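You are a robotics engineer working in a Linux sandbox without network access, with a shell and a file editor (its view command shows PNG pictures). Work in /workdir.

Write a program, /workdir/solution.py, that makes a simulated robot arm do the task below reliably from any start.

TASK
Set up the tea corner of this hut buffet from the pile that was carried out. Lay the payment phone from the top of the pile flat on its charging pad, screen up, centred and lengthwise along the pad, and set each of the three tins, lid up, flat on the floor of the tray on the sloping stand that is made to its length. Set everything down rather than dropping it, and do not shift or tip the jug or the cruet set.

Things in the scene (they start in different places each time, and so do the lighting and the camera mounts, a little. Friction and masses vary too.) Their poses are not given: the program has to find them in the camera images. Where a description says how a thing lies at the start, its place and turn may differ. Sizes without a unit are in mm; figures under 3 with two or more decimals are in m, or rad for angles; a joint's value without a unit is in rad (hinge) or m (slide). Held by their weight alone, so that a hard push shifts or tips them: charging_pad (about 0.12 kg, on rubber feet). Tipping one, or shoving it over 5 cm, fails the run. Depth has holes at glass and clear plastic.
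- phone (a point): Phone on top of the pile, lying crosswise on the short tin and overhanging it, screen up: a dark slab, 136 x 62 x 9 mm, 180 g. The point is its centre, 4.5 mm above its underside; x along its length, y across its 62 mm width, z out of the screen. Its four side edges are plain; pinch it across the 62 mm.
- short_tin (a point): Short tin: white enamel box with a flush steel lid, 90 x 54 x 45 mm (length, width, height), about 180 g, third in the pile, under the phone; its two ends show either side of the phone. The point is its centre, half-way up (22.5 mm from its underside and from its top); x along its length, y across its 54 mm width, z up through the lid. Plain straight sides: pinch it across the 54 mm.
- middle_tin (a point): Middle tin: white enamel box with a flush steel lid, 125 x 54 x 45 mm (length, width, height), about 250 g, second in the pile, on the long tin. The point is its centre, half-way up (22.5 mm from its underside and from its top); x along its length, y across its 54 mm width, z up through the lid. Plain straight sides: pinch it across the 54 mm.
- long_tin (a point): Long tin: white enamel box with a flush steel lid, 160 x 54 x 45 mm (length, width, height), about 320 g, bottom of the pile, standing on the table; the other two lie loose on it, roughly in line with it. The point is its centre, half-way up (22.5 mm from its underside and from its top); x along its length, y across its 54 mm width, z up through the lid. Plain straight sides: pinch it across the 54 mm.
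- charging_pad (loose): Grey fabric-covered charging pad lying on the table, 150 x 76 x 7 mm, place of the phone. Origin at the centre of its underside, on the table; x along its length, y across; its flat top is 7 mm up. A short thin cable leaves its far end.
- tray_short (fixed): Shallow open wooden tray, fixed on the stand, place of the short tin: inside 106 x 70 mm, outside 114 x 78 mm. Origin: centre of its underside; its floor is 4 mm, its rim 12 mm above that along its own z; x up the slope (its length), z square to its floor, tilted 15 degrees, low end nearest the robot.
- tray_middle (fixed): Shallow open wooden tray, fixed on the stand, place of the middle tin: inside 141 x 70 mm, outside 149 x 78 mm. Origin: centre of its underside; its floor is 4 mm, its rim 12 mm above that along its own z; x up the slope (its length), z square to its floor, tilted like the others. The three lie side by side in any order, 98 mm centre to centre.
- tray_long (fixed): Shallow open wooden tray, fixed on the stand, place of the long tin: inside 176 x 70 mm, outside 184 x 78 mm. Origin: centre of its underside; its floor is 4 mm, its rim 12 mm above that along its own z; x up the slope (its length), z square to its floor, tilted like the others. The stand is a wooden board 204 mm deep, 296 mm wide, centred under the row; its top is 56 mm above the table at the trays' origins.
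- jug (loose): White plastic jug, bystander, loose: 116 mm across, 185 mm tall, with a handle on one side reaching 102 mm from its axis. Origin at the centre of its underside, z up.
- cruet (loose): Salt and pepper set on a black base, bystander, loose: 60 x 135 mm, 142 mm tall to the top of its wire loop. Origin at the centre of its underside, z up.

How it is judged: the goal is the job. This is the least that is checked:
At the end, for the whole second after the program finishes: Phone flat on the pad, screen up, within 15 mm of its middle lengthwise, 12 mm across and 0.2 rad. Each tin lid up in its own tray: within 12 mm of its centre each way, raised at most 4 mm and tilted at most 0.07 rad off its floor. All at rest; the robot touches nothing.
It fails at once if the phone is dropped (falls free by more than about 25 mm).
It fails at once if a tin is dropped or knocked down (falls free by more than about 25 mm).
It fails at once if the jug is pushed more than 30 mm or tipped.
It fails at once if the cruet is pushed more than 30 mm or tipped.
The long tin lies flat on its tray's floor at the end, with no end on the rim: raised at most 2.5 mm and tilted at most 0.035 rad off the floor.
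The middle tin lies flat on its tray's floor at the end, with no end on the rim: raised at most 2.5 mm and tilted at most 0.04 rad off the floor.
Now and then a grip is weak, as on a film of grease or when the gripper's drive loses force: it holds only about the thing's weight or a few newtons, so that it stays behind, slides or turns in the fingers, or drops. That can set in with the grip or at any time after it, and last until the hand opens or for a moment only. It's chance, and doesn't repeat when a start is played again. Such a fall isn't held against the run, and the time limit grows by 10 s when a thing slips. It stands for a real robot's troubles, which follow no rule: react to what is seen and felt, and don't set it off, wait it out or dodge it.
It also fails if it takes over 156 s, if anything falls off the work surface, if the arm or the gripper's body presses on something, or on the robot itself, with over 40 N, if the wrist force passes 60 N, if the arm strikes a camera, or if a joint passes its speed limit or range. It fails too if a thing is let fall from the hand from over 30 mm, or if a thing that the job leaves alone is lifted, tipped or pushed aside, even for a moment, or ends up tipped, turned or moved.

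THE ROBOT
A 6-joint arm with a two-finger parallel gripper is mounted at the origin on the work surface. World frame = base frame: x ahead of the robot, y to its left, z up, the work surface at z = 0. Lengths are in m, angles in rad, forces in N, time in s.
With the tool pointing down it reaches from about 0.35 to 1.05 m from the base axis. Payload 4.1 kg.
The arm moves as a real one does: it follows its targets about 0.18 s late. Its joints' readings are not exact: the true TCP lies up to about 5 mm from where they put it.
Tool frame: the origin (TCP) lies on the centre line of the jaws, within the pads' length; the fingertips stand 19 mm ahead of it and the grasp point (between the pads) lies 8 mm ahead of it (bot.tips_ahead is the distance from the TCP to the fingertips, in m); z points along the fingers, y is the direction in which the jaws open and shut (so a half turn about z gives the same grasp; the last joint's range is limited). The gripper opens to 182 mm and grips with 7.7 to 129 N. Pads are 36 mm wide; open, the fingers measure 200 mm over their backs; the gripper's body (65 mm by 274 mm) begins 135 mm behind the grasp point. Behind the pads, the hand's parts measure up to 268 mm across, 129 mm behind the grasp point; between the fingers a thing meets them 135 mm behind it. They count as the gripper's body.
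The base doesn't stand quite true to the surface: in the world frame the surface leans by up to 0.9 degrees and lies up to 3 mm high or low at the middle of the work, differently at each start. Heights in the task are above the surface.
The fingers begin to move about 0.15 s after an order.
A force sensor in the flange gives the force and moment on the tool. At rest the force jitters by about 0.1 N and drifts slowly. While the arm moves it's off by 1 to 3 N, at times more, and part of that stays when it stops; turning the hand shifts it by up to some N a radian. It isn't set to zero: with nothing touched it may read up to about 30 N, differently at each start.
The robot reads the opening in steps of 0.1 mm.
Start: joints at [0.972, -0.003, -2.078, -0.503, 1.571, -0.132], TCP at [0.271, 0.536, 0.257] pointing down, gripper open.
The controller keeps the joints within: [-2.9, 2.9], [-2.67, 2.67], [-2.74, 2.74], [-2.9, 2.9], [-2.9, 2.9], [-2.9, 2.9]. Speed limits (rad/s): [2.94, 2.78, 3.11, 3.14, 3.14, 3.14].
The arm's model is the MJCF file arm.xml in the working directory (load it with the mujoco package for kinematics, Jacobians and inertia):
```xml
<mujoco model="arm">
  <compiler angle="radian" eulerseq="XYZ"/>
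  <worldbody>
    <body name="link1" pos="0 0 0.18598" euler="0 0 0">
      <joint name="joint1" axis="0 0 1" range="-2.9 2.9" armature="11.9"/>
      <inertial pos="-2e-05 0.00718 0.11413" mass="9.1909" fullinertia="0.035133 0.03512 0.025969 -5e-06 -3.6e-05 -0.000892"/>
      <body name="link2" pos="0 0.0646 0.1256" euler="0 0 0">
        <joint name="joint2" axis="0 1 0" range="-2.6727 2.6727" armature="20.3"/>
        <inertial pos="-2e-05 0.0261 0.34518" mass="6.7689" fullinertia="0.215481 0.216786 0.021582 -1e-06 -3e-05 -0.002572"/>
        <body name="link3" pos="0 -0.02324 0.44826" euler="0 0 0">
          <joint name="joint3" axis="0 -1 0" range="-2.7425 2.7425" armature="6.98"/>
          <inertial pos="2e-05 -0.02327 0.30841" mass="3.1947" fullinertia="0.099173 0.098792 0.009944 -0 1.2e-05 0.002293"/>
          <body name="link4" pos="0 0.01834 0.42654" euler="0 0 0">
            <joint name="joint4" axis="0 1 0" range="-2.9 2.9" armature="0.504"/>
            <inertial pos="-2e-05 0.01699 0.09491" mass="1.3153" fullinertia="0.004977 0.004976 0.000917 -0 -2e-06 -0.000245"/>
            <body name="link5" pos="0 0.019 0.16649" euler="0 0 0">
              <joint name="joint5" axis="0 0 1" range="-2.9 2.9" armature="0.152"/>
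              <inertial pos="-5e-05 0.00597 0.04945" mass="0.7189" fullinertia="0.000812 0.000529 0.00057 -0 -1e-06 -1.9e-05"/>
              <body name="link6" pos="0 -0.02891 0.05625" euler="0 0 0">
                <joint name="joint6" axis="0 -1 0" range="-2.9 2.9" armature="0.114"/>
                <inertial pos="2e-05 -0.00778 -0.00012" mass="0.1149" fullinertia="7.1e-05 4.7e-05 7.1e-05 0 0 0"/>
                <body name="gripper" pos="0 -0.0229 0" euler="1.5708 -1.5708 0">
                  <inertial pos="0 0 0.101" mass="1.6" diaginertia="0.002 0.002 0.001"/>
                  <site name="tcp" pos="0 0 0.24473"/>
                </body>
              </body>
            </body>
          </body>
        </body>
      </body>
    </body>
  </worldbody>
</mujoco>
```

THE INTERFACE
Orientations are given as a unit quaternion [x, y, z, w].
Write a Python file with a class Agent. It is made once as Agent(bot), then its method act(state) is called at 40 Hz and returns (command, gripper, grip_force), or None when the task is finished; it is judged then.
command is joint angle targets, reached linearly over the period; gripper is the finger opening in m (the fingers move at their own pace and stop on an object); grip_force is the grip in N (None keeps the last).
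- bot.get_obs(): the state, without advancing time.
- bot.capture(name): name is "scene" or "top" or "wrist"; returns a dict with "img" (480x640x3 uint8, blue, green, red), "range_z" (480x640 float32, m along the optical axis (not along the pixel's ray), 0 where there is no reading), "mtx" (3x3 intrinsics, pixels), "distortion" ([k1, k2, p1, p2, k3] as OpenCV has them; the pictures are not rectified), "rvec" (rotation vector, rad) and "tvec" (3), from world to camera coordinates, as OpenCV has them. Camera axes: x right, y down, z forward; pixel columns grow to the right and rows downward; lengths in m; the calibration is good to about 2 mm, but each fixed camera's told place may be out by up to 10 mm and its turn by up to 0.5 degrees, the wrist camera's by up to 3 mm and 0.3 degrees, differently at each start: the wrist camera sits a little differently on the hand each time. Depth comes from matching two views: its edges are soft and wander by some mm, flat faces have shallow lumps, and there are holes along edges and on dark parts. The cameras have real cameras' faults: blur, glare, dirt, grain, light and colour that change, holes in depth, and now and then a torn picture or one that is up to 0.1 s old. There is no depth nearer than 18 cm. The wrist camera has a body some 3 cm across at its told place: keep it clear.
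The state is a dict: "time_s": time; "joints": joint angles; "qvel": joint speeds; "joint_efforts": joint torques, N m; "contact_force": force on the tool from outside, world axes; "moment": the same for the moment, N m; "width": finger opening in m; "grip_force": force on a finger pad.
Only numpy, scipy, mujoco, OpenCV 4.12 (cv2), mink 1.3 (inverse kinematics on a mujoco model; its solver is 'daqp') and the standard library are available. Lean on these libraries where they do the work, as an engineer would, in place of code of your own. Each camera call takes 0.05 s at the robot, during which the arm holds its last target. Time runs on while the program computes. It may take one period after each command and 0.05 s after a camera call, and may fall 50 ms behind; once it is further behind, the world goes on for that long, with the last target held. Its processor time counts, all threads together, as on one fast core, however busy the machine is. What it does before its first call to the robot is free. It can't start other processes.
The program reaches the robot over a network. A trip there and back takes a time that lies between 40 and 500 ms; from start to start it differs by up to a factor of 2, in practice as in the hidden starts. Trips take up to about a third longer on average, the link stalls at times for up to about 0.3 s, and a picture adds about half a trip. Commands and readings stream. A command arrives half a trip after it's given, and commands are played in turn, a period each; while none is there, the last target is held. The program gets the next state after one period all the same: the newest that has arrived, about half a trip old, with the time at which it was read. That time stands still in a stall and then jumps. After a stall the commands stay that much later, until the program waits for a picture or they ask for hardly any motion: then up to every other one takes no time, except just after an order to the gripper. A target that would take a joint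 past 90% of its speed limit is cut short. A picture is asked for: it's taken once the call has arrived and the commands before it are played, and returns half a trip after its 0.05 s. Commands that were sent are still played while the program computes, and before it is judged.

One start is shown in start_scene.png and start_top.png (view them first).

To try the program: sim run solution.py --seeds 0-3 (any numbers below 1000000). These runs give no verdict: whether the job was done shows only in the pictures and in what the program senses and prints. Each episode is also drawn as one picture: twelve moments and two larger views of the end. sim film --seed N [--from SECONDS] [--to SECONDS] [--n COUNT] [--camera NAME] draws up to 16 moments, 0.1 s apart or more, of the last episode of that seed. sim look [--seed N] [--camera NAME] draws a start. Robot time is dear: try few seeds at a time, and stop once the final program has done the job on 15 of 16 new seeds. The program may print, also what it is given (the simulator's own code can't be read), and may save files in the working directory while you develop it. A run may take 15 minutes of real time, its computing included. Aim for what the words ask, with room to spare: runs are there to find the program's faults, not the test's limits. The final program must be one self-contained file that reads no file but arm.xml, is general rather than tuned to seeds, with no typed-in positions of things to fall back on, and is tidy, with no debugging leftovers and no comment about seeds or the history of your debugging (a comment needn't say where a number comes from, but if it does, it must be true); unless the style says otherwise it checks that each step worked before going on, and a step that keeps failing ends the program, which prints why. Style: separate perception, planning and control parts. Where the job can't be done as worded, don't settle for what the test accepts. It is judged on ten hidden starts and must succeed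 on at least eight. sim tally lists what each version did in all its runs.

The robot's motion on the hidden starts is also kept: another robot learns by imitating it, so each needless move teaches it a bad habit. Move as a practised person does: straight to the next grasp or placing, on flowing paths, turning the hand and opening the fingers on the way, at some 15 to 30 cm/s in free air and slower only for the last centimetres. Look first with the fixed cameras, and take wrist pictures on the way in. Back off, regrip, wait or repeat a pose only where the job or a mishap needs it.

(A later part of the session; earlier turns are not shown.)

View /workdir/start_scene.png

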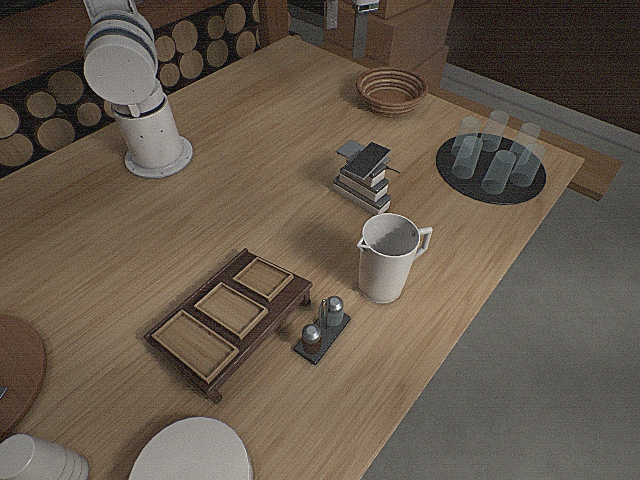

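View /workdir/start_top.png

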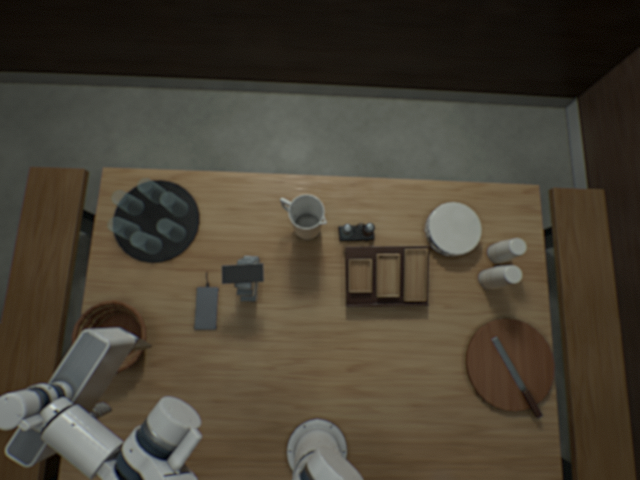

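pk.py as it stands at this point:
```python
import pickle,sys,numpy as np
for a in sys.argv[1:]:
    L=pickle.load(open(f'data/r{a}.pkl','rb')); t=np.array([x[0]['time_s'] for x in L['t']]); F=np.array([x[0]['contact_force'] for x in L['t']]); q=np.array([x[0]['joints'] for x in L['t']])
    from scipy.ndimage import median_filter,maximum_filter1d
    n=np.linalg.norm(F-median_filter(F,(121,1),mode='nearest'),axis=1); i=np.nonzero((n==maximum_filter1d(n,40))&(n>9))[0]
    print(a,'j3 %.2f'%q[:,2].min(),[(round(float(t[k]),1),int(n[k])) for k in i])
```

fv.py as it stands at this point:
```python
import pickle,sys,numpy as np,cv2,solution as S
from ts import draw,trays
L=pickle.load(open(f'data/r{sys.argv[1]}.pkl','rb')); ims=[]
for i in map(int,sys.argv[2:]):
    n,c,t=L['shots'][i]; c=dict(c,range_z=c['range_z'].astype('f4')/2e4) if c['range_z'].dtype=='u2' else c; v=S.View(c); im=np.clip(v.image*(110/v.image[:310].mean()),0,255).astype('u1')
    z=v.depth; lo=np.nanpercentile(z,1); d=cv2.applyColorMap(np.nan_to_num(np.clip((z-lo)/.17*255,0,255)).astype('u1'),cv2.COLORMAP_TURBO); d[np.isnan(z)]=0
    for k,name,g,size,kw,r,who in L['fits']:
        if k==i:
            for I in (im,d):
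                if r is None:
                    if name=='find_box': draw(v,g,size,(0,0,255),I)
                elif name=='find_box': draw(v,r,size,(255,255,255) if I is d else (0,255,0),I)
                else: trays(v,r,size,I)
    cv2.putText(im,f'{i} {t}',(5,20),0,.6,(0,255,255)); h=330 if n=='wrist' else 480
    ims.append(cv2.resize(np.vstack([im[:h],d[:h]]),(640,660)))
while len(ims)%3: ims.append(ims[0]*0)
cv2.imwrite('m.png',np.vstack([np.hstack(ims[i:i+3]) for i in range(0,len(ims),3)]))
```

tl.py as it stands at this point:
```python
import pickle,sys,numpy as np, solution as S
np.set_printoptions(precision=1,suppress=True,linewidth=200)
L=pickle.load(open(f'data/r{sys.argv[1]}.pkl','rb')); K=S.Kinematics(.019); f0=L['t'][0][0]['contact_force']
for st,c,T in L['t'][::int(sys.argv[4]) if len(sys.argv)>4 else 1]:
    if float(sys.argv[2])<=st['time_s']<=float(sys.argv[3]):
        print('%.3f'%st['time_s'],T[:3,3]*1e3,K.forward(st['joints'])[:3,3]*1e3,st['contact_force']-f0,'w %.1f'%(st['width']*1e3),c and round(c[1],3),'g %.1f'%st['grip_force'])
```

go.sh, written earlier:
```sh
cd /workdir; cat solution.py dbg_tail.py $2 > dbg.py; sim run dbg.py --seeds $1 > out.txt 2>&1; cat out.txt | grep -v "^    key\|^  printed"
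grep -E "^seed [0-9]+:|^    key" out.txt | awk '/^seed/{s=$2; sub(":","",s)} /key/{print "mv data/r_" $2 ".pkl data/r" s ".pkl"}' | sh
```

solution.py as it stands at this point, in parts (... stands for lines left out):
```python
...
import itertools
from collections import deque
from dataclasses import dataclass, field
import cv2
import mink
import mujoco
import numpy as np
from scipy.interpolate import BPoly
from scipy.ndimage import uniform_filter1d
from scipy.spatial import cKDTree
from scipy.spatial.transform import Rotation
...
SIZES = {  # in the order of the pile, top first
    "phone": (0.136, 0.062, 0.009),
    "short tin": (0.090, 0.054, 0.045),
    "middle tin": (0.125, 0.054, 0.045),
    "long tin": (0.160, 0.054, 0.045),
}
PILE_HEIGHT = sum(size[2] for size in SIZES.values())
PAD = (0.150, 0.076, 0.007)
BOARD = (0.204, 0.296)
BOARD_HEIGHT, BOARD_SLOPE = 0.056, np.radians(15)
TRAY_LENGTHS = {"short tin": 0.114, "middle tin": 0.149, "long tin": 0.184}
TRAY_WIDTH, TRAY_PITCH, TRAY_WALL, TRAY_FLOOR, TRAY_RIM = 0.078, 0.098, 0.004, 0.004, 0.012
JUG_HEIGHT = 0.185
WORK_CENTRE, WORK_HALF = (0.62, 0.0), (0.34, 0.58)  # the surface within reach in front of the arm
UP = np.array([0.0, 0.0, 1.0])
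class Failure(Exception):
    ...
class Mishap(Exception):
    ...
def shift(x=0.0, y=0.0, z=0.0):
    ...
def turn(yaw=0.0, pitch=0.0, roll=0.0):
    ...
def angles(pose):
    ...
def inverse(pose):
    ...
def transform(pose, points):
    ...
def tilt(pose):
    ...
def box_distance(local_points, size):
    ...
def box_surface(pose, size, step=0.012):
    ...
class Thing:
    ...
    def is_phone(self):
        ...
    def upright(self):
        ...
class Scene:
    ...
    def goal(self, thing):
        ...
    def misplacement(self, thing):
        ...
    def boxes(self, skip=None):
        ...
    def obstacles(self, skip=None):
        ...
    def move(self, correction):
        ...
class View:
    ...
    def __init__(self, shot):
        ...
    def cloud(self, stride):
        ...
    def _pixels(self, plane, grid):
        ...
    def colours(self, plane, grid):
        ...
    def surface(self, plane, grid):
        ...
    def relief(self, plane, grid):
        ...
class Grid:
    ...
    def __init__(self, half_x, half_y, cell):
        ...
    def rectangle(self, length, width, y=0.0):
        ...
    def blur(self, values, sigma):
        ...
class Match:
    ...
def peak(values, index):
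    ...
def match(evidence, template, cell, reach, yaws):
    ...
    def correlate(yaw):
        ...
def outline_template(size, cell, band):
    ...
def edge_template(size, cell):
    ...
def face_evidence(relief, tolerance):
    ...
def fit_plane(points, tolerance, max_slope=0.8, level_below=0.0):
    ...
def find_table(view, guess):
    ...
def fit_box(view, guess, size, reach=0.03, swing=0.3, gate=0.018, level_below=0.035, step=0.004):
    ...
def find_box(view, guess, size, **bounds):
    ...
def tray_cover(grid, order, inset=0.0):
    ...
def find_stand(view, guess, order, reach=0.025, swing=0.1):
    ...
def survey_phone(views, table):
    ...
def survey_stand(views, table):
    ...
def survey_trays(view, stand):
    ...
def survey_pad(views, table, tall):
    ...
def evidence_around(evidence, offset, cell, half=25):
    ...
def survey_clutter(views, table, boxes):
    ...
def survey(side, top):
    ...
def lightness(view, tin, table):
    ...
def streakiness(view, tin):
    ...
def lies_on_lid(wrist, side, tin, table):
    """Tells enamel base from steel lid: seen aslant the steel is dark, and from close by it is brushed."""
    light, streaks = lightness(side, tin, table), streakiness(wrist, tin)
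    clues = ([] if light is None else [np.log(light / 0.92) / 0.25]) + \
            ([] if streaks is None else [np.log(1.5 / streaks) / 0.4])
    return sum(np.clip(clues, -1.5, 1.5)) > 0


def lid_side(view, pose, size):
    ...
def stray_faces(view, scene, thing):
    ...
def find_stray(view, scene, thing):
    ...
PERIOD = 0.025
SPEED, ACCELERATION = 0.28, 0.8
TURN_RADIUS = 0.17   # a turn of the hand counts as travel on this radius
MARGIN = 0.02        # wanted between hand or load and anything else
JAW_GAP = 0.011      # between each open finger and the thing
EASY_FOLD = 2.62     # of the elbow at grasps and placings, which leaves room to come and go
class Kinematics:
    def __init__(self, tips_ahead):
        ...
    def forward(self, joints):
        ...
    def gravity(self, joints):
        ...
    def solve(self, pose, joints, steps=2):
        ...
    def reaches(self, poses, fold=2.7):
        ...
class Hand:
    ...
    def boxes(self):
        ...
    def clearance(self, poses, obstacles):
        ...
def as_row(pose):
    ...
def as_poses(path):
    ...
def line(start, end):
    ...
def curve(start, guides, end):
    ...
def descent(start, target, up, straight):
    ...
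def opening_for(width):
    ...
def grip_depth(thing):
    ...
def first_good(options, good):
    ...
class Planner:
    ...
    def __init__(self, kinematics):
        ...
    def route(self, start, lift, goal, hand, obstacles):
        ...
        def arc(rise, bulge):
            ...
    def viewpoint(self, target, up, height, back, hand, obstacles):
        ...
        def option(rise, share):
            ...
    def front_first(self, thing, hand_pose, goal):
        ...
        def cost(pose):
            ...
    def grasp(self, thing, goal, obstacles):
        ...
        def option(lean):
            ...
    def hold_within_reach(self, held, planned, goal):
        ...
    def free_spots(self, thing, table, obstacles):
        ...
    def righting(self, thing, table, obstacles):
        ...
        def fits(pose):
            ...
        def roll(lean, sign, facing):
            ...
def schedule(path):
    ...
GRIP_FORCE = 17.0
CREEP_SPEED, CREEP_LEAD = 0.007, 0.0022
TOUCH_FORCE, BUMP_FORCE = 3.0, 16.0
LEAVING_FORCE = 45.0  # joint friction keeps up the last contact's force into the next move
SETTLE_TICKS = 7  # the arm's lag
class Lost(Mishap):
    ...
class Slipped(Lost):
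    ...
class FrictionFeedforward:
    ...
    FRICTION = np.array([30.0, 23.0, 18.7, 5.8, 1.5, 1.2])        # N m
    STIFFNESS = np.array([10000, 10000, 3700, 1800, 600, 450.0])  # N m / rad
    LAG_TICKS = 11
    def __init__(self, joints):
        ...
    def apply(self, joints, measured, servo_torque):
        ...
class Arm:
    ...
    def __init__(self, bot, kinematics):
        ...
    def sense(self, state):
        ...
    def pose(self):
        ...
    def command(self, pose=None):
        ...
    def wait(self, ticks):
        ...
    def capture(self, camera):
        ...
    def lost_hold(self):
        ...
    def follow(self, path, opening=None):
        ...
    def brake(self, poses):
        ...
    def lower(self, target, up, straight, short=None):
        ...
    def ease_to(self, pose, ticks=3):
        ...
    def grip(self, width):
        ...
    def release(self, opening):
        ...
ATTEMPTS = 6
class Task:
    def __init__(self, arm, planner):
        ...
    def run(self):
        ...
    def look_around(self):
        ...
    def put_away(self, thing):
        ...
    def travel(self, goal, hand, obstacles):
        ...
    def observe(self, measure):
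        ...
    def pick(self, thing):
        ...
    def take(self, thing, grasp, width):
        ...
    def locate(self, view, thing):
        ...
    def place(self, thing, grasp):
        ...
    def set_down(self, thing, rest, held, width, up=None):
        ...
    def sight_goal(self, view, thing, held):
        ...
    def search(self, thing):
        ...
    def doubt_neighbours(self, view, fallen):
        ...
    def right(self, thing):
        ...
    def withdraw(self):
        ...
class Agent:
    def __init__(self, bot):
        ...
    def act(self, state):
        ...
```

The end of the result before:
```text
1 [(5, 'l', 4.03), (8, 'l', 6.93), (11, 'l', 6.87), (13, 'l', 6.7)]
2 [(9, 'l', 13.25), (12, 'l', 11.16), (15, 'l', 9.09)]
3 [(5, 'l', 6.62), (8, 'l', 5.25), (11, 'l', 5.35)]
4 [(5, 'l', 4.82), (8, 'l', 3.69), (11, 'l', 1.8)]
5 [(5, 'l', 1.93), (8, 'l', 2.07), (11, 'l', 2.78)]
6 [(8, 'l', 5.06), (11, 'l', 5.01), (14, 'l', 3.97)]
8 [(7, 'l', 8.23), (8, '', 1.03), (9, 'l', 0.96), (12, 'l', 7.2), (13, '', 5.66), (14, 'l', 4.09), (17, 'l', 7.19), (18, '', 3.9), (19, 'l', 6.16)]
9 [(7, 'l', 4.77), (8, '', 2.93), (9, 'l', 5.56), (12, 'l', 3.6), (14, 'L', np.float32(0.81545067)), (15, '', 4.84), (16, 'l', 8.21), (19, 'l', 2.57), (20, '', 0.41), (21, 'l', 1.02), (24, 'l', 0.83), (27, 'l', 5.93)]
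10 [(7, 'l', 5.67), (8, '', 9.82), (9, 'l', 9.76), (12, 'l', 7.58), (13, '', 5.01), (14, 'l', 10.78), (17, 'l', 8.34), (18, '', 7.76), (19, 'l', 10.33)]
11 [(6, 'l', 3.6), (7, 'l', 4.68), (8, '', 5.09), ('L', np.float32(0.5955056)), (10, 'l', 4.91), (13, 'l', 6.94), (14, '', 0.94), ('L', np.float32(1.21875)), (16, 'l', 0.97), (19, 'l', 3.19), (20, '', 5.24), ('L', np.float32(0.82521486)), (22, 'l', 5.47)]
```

```bash
cd /workdir; sed -i 's|np.log(light / 0.92) / 0.25|np.log(light) / 0.25|; s|np.log(1.5 / streaks) / 0.4|np.log(1.35 / streaks) / 0.3|' solution.py; bash go.sh 9,12,13,14 drop.py | cut -c1-170; python pk.py 9 12 13 14
```

```text
seed 9: stopped at 51.44 s: the force at the wrist passed 60 N (51.44 s, 0.29 s of it while the program computed)
  peaks (forces smoothed over 0.04 s; joint_speed as a share of its limit): {'wrist_N': 67.52, 'joint_speed': 0.49}
    7.0 DROP phone [0.48   0.3442 0.1192]
    phone: it slipped from the fingers
    10.16 stray 4 ((0.136, 0.062, 0.009), array([ 0.4699,  0.3419,  0.0084, -3.1294,  0.0069, -0.1416]), array([-0. , -0.1,  1. ]), array([1.  , 0.15], dtype=float32))
    18.07 lean short tin 0.26
    20.38 lean short tin 0.26
    23.01 DROP short tin [0.5833 0.1242 0.1755]
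    short tin: it slipped from the fingers
    26.5 stray 10 ((0.09, 0.054, 0.045), array([0.572 , 0.0673, 0.0206, 2.0504, 0.001 , 0.0182]), array([0., 0., 1.]), array([-1.  ,  0.15], dtype=float32))
      lid False 0.90082645 2.3460026
    26.5 lean short tin 0.13
    28.42 lean short tin 0.13
    middle tin: it slipped from the fingers
    45.83 DROP middle tin [ 0.4976 -0.0647  0.1653]
    middle tin: it slipped from the fingers
    49.01 stray 17 ((0.125, 0.054, 0.045), array([ 0.4912, -0.0945,  0.0217,  2.9133, -0.0103,  0.0143]), array([0., 0., 1.]), array([1.  , 0.12], dtype=float32))
      lid False 0.8276596 3.0456545
    50.73 lean middle tin 0.26
seed 12: ran (57.67 s, 0.35 s of it while the program computed)
  peaks (forces smoothed over 0.04 s; joint_speed as a share of its limit): {'wrist_N': 22.36, 'joint_speed': 0.42}
    6.47 DROP phone [0.5594 0.2591 0.1812]
    phone: it slipped from the fingers
    9.58 stray 4 ((0.136, 0.062, 0.009), array([0.4816, 0.296 , 0.002 , 2.8553, 0.0096, 0.0214]), array([-0.,  0.,  1.]), array([-1.  ,  0.26], dtype=float32))
    22.92 DROP short tin [0.5541 0.1715 0.1718]
    short tin: it slipped from the fingers
    25.96 stray 10 ((0.09, 0.054, 0.045), array([ 0.56  ,  0.2317,  0.0655,  1.2263,  0.026 , -0.0038]), array([0., 0., 1.]), array([-1.  ,  0.14], dtype=float32))
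      lid False 0.78444445 2.6279538
    short tin: it lies raised by 4.9 mm and tilted by 0.09 rad
    short tin: it slipped from the fingers
    short tin: it lies raised by 4.7 mm and tilted by 0.09 rad
    short tin: it lies raised by 4.8 mm and tilted by 0.08 rad
    short tin: it slipped from the fingers
    Giving up: short tin: it slipped from the fingers.
seed 13: stopped at 12.16 s: the force at the wrist passed 60 N (12.16 s, 0.12 s of it while the program computed)
  peaks (forces smoothed over 0.04 s; joint_speed as a share of its limit): {'wrist_N': 78.72, 'joint_speed': 0.32}
    6.16 DROP phone [0.5391 0.3092 0.1637]
    phone: it slipped from the fingers
    9.64 stray 4 ((0.136, 0.062, 0.009), array([ 0.524 ,  0.2835,  0.0059,  2.8954, -0.0091,  0.0058]), array([0., 0., 1.]), array([1.  , 0.11], dtype=float32))
    9.64 lean phone 0.1
    11.47 lean phone 0.1
seed 14: ran (91.89 s, 0.53 s of it while the program computed)
  peaks (forces smoothed over 0.04 s; joint_speed as a share of its limit): {'wrist_N': 34.55, 'joint_speed': 0.53}
    7.28 DROP phone [0.5548 0.0724 0.0932]
    phone: it slipped from the fingers
    10.12 stray 5 ((0.136, 0.062, 0.009), array([ 0.5586,  0.0739,  0.0109,  0.2548,  0.0014, -0.0057]), array([-0.,  0.,  1.]), array([1.  , 0.06], dtype=float32))
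    22.9 DROP short tin [ 0.4827 -0.0826  0.157 ]
    short tin: it slipped from the fingers
    26.02 stray 11 ((0.09, 0.054, 0.045), array([ 0.4669, -0.12  ,  0.0786,  0.2598, -0.1696, -0.025 ]), array([-0.2, -0. ,  1. ]), array([1.  , 0.14], dtype=float32))
      lid False 0.6741573 4.903658
    26.02 lean short tin 0.13
    27.38 lean short tin 0.13
    33.14 lean middle tin 0.13
    36.62 lean middle tin 0.13
    38.78 DROP middle tin [0.4784 0.1789 0.1349]
    middle tin: it slipped from the fingers
    41.78 stray 17 ((0.125, 0.045, 0.054), array([ 0.5243,  0.1343,  0.0341,  0.8843, -0.0006, -0.8131]), array([ 0.5, -0.4,  0.7]), array([-1.  ,  0.77], dtype=float32))
    middle tin: it lies on its side
    51.5 stray 19 ((0.125, 0.054, 0.045), array([ 0.4359,  0.0448,  0.0206,  0.1068,  0.0011, -0.0125]), array([-0.,  0.,  1.]), array([1.  , 0.06], dtype=float32))
      lid False 0.62880886 1.6518577
    51.5 lean middle tin 0.13
    53.83 lean middle tin 0.13
    middle tin: it slipped from the fingers
    56.85 lean middle tin 0.13
    58.37 lean middle tin 0.13
    69.3 DROP long tin [0.4747 0.0996 0.1305]
    long tin: it slipped from the fingers
    72.36 stray 26 ((0.16, 0.054, 0.045), array([ 0.4744,  0.0824,  0.0205,  0.9966,  0.003 , -0.0027]), array([-0.,  0.,  1.]), array([1.  , 0.11], dtype=float32))
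      lid False 0.71590906 4.4748707
    Done: the phone is on its pad and the tins are in their trays.
seed 9 drawn, picture: /workdir/pics/film_39_9.png
seed 12 drawn, picture: /workdir/pics/film_39_12.png
seed 13 drawn, picture: /workdir/pics/film_39_13.png
seed 14 drawn, picture: /workdir/pics/film_39_14.png
4 run
9 j3 -2.65 [(5.0, 17), (12.9, 43), (16.0, 14), (31.6, 25), (47.8, 11), (51.4, 17), (65.8, 11)]
12 j3 -2.52 [(5.8, 11), (17.3, 18), (34.3, 26), (38.0, 10), (42.5, 12), (48.8, 9), (51.2, 13), (55.1, 10)]
13 j3 -2.49 [(5.0, 11), (10.6, 12), (21.4, 9), (30.1, 11), (38.9, 11), (39.9, 13), (48.5, 14)]
14 j3 -2.63 [(5.4, 12), (16.8, 17), (29.1, 9), (32.8, 17), (38.0, 10), (49.0, 13), (55.5, 9), (63.6, 38), (76.0, 14), (80.0, 19), (89.1, 18)]
mv: cannot stat 'data/r_62267.pkl': No such file or directory
mv: cannot stat 'data/r_29818.pkl': No such file or directory
```

```bash
cd /workdir; sim film --seed 13 --from 9.6 --to 12.16 --n 6 --camera wrist; sim film --seed 9 --from 49 --to 51.44 --n 6 --camera wrist;  python fv.py 12 10 12 13 14 15 16; python tl.py 14 62.9 63.9 2;python tl.py 12 33.5 35 2
```

View /workdir/pics/film_39_13.png

View /workdir/pics/film_39_9.png

View /workdir/m.png

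```text
picture: /workdir/pics/part_0_13.png
picture: /workdir/pics/part_1_9.png
62.908 [ 488.4 -112.9   80.8] [ 482.3 -113.7   90.4] [ 0.1  1.5 -2.9] w 54.0 0.0 g 17.0
62.967 [ 488.6 -112.8   80.1] [ 483.4 -113.4   85.8] [ 0.2  0.8 -2.8] w 54.0 0.0 g 17.0
63.008 [ 488.7 -112.8   79.8] [ 484.1 -113.3   83.4] [ 0.7  1.2 -2.9] w 54.0 0.0 g 17.0
63.067 [ 488.7 -112.8   79.7] [ 484.7 -113.6   81. ] [-0.4 -0.  -3.1] w 54.0 0.0 g 17.0
63.117 [ 488.8 -112.8   79.5] [ 485.4 -113.4   79.7] [-0.4  1.  -3.4] w 54.0 0.0 g 17.0
63.167 [ 488.8 -112.8   79.2] [ 485.9 -113.2   79. ] [-0.2  0.6 -2.7] w 54.0 0.0 g 17.0
63.208 [ 488.9 -112.8   78.9] [ 486.4 -113.    78.8] [-0.4  0.8 -2.8] w 54.0 0.0 g 17.0
63.258 [ 489.  -112.8   78.5] [ 486.9 -112.8   78.9] [-0.3  0.7 -2.7] w 54.0 0.0 g 17.0
63.317 [ 489.1 -112.8   78.2] [ 487.4 -112.7   79.1] [-0.6  0.7 -2.8] w 54.0 0.0 g 17.0
63.367 [ 489.2 -112.8   77.8] [ 487.8 -112.6   79.1] [-0.3  0.1 -2.5] w 54.0 0.0 g 17.0
63.417 [ 489.3 -112.8   77.5] [ 488.  -112.5   79. ] [-0.3  0.3 -2.8] w 54.0 0.0 g 17.0
63.467 [ 489.4 -112.7   77.2] [ 488.2 -112.5   78.7] [-1.8  0.9  1.2] w 54.0 0.0 g 17.0
63.508 [ 488.9 -112.8   78.9] [ 488.5 -112.6   78.7] [-10.6   3.   16.6] w 54.0 0.0 g 17.0
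63.558 [ 488.7 -112.8   79.8] [ 488.9 -112.9   78.8] [-14.9   2.7  23.8] w 54.0 0.076 g 17.0
63.617 [ 488.7 -112.8   79.8] [ 489.1 -113.    78.8] [-19.3   3.9  31.6] w 54.0 0.076 g 17.1
63.667 [ 488.7 -112.8   79.8] [ 489.1 -113.    78.8] [-18.5   3.4  30.3] w 54.0 0.076 g 17.1
63.708 [ 488.7 -112.8   79.8] [ 489.1 -113.    78.8] [-15.4   2.8  24.6] w 54.0 0.076 g 17.1
63.767 [ 488.7 -112.8   79.8] [ 489.1 -113.    78.9] [-1.9  0.2 -1.5] w 54.0 0.076 g 17.0
63.808 [ 488.7 -112.8   79.9] [ 489.2 -113.    79. ] [-0.9  0.3 -0.1] w 58.0 0.076 g 0.0
33.508 [ 536.1 -260.   122.2] [ 514.  -259.8  137.3] [ 0.9  2.7 -1.9] w 54.1 0.0 g 16.9
33.550 [ 540.3 -260.4  114.9] [ 514.5 -259.5  135.4] [-1.3  2.3 -3.2] w 54.1 0.0 g 16.9
33.608 [ 543.1 -260.8  107.4] [ 518.3 -259.3  133.2] [-1.3  2.7 -4. ] w 54.1 0.0 g 16.9
33.658 [ 545.  -261.1  100.6] [ 524.  -259.5  131.2] [ 0.2  3.8 -1.1] w 54.1 0.0 g 16.9
33.700 [ 546.6 -261.4   94.9] [ 528.8 -260.2  128.5] [ 1.   2.9 -1.5] w 54.1 0.0 g 16.9
33.758 [ 547.8 -261.6   90.3] [ 534.8 -261.   122.8] [ 2.5  1.7 -0.4] w 54.1 0.0 g 16.9
33.808 [ 548.8 -261.7   86.8] [ 538.8 -261.2  116.3] [ 1.9  1.6 -1.6] w 54.1 0.0 g 16.9
33.858 [ 549.5 -261.9   84.2] [ 541.5 -261.2  109. ] [ 3.   1.7 -2.2] w 54.1 0.0 g 16.9
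33.908 [ 550.  -261.9   82.2] [ 543.5 -261.   101.9] [ 0.9  1.5 -3.1] w 54.1 0.0 g 16.9
33.958 [ 550.4 -262.    80.8] [ 544.9 -260.8   95.6] [ 1.3  2.7 -3.5] w 54.1 0.0 g 16.9
34.008 [ 550.7 -262.    79.9] [ 546.1 -260.8   90.4] [ 1.5  2.2 -4.1] w 54.1 0.0 g 16.9
34.058 [ 550.8 -262.1   79.3] [ 547.1 -261.    86.4] [ 0.6  2.3 -4.1] w 54.1 0.0 g 16.9
34.100 [ 550.9 -262.1   79.1] [ 548.2 -261.5   84.5] [0.5 4.3 4.8] w 54.0 0.0 g 17.0
34.158 [ 549.9 -261.9   82.8] [ 549.9 -261.8   82.9] [-0.4  4.2  4.5] w 54.0 0.0 g 17.0
34.200 [ 549.4 -261.8   84.6] [ 550.7 -261.9   82.1] [0.7 4.2 5.3] w 54.0 0.076 g 17.0
34.258 [ 549.4 -261.8   84.6] [ 551.5 -262.5   82. ] [-10.1   6.4  22.1] w 54.0 0.076 g 17.0
34.308 [ 549.4 -261.8   84.6] [ 551.6 -262.6   82. ] [-8.9  6.6 20.9] w 54.0 0.076 g 17.0
34.350 [ 549.4 -261.8   84.6] [ 551.6 -262.6   82.2] [-0.7  3.4 -1. ] w 54.0 0.076 g 17.0
34.408 [ 549.4 -261.8   84.6] [ 551.7 -262.6   82.9] [ 0.6  2.6 -3.2] w 54.0 0.076 g 17.0
34.458 [ 549.4 -261.8   84.6] [ 551.5 -262.5   83.4] [ 0.7  2.5 -0.2] w 56.7 0.076 g 0.0
34.650 [ 549.4 -261.8   84.6] [ 551.5 -262.5   85.6] [ 1.1  2.2 -0.6] w 75.5 0.076 g 0.0
34.850 [ 549.4 -261.8   84.6] [ 551.4 -262.4   85.9] [1.8 1.8 0.1] w 76.0 0.076 g 0.0
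34.900 [ 549.3 -261.8   84.8] [ 551.  -262.1   85.6] [0.8 2.2 0.1] w 76.0 0.076 g 0.0
34.950 [ 549.1 -261.8   85.7] [ 550.4 -261.7   85.2] [ 1.   2.1 -0.2] w 76.0 0.076 g 0.0
35.000 [ 548.5 -261.7   87.8] [ 550.  -261.4   84.8] [ 0.7  2.5 -0.5] w 76.0 0.076 g 0.0
```

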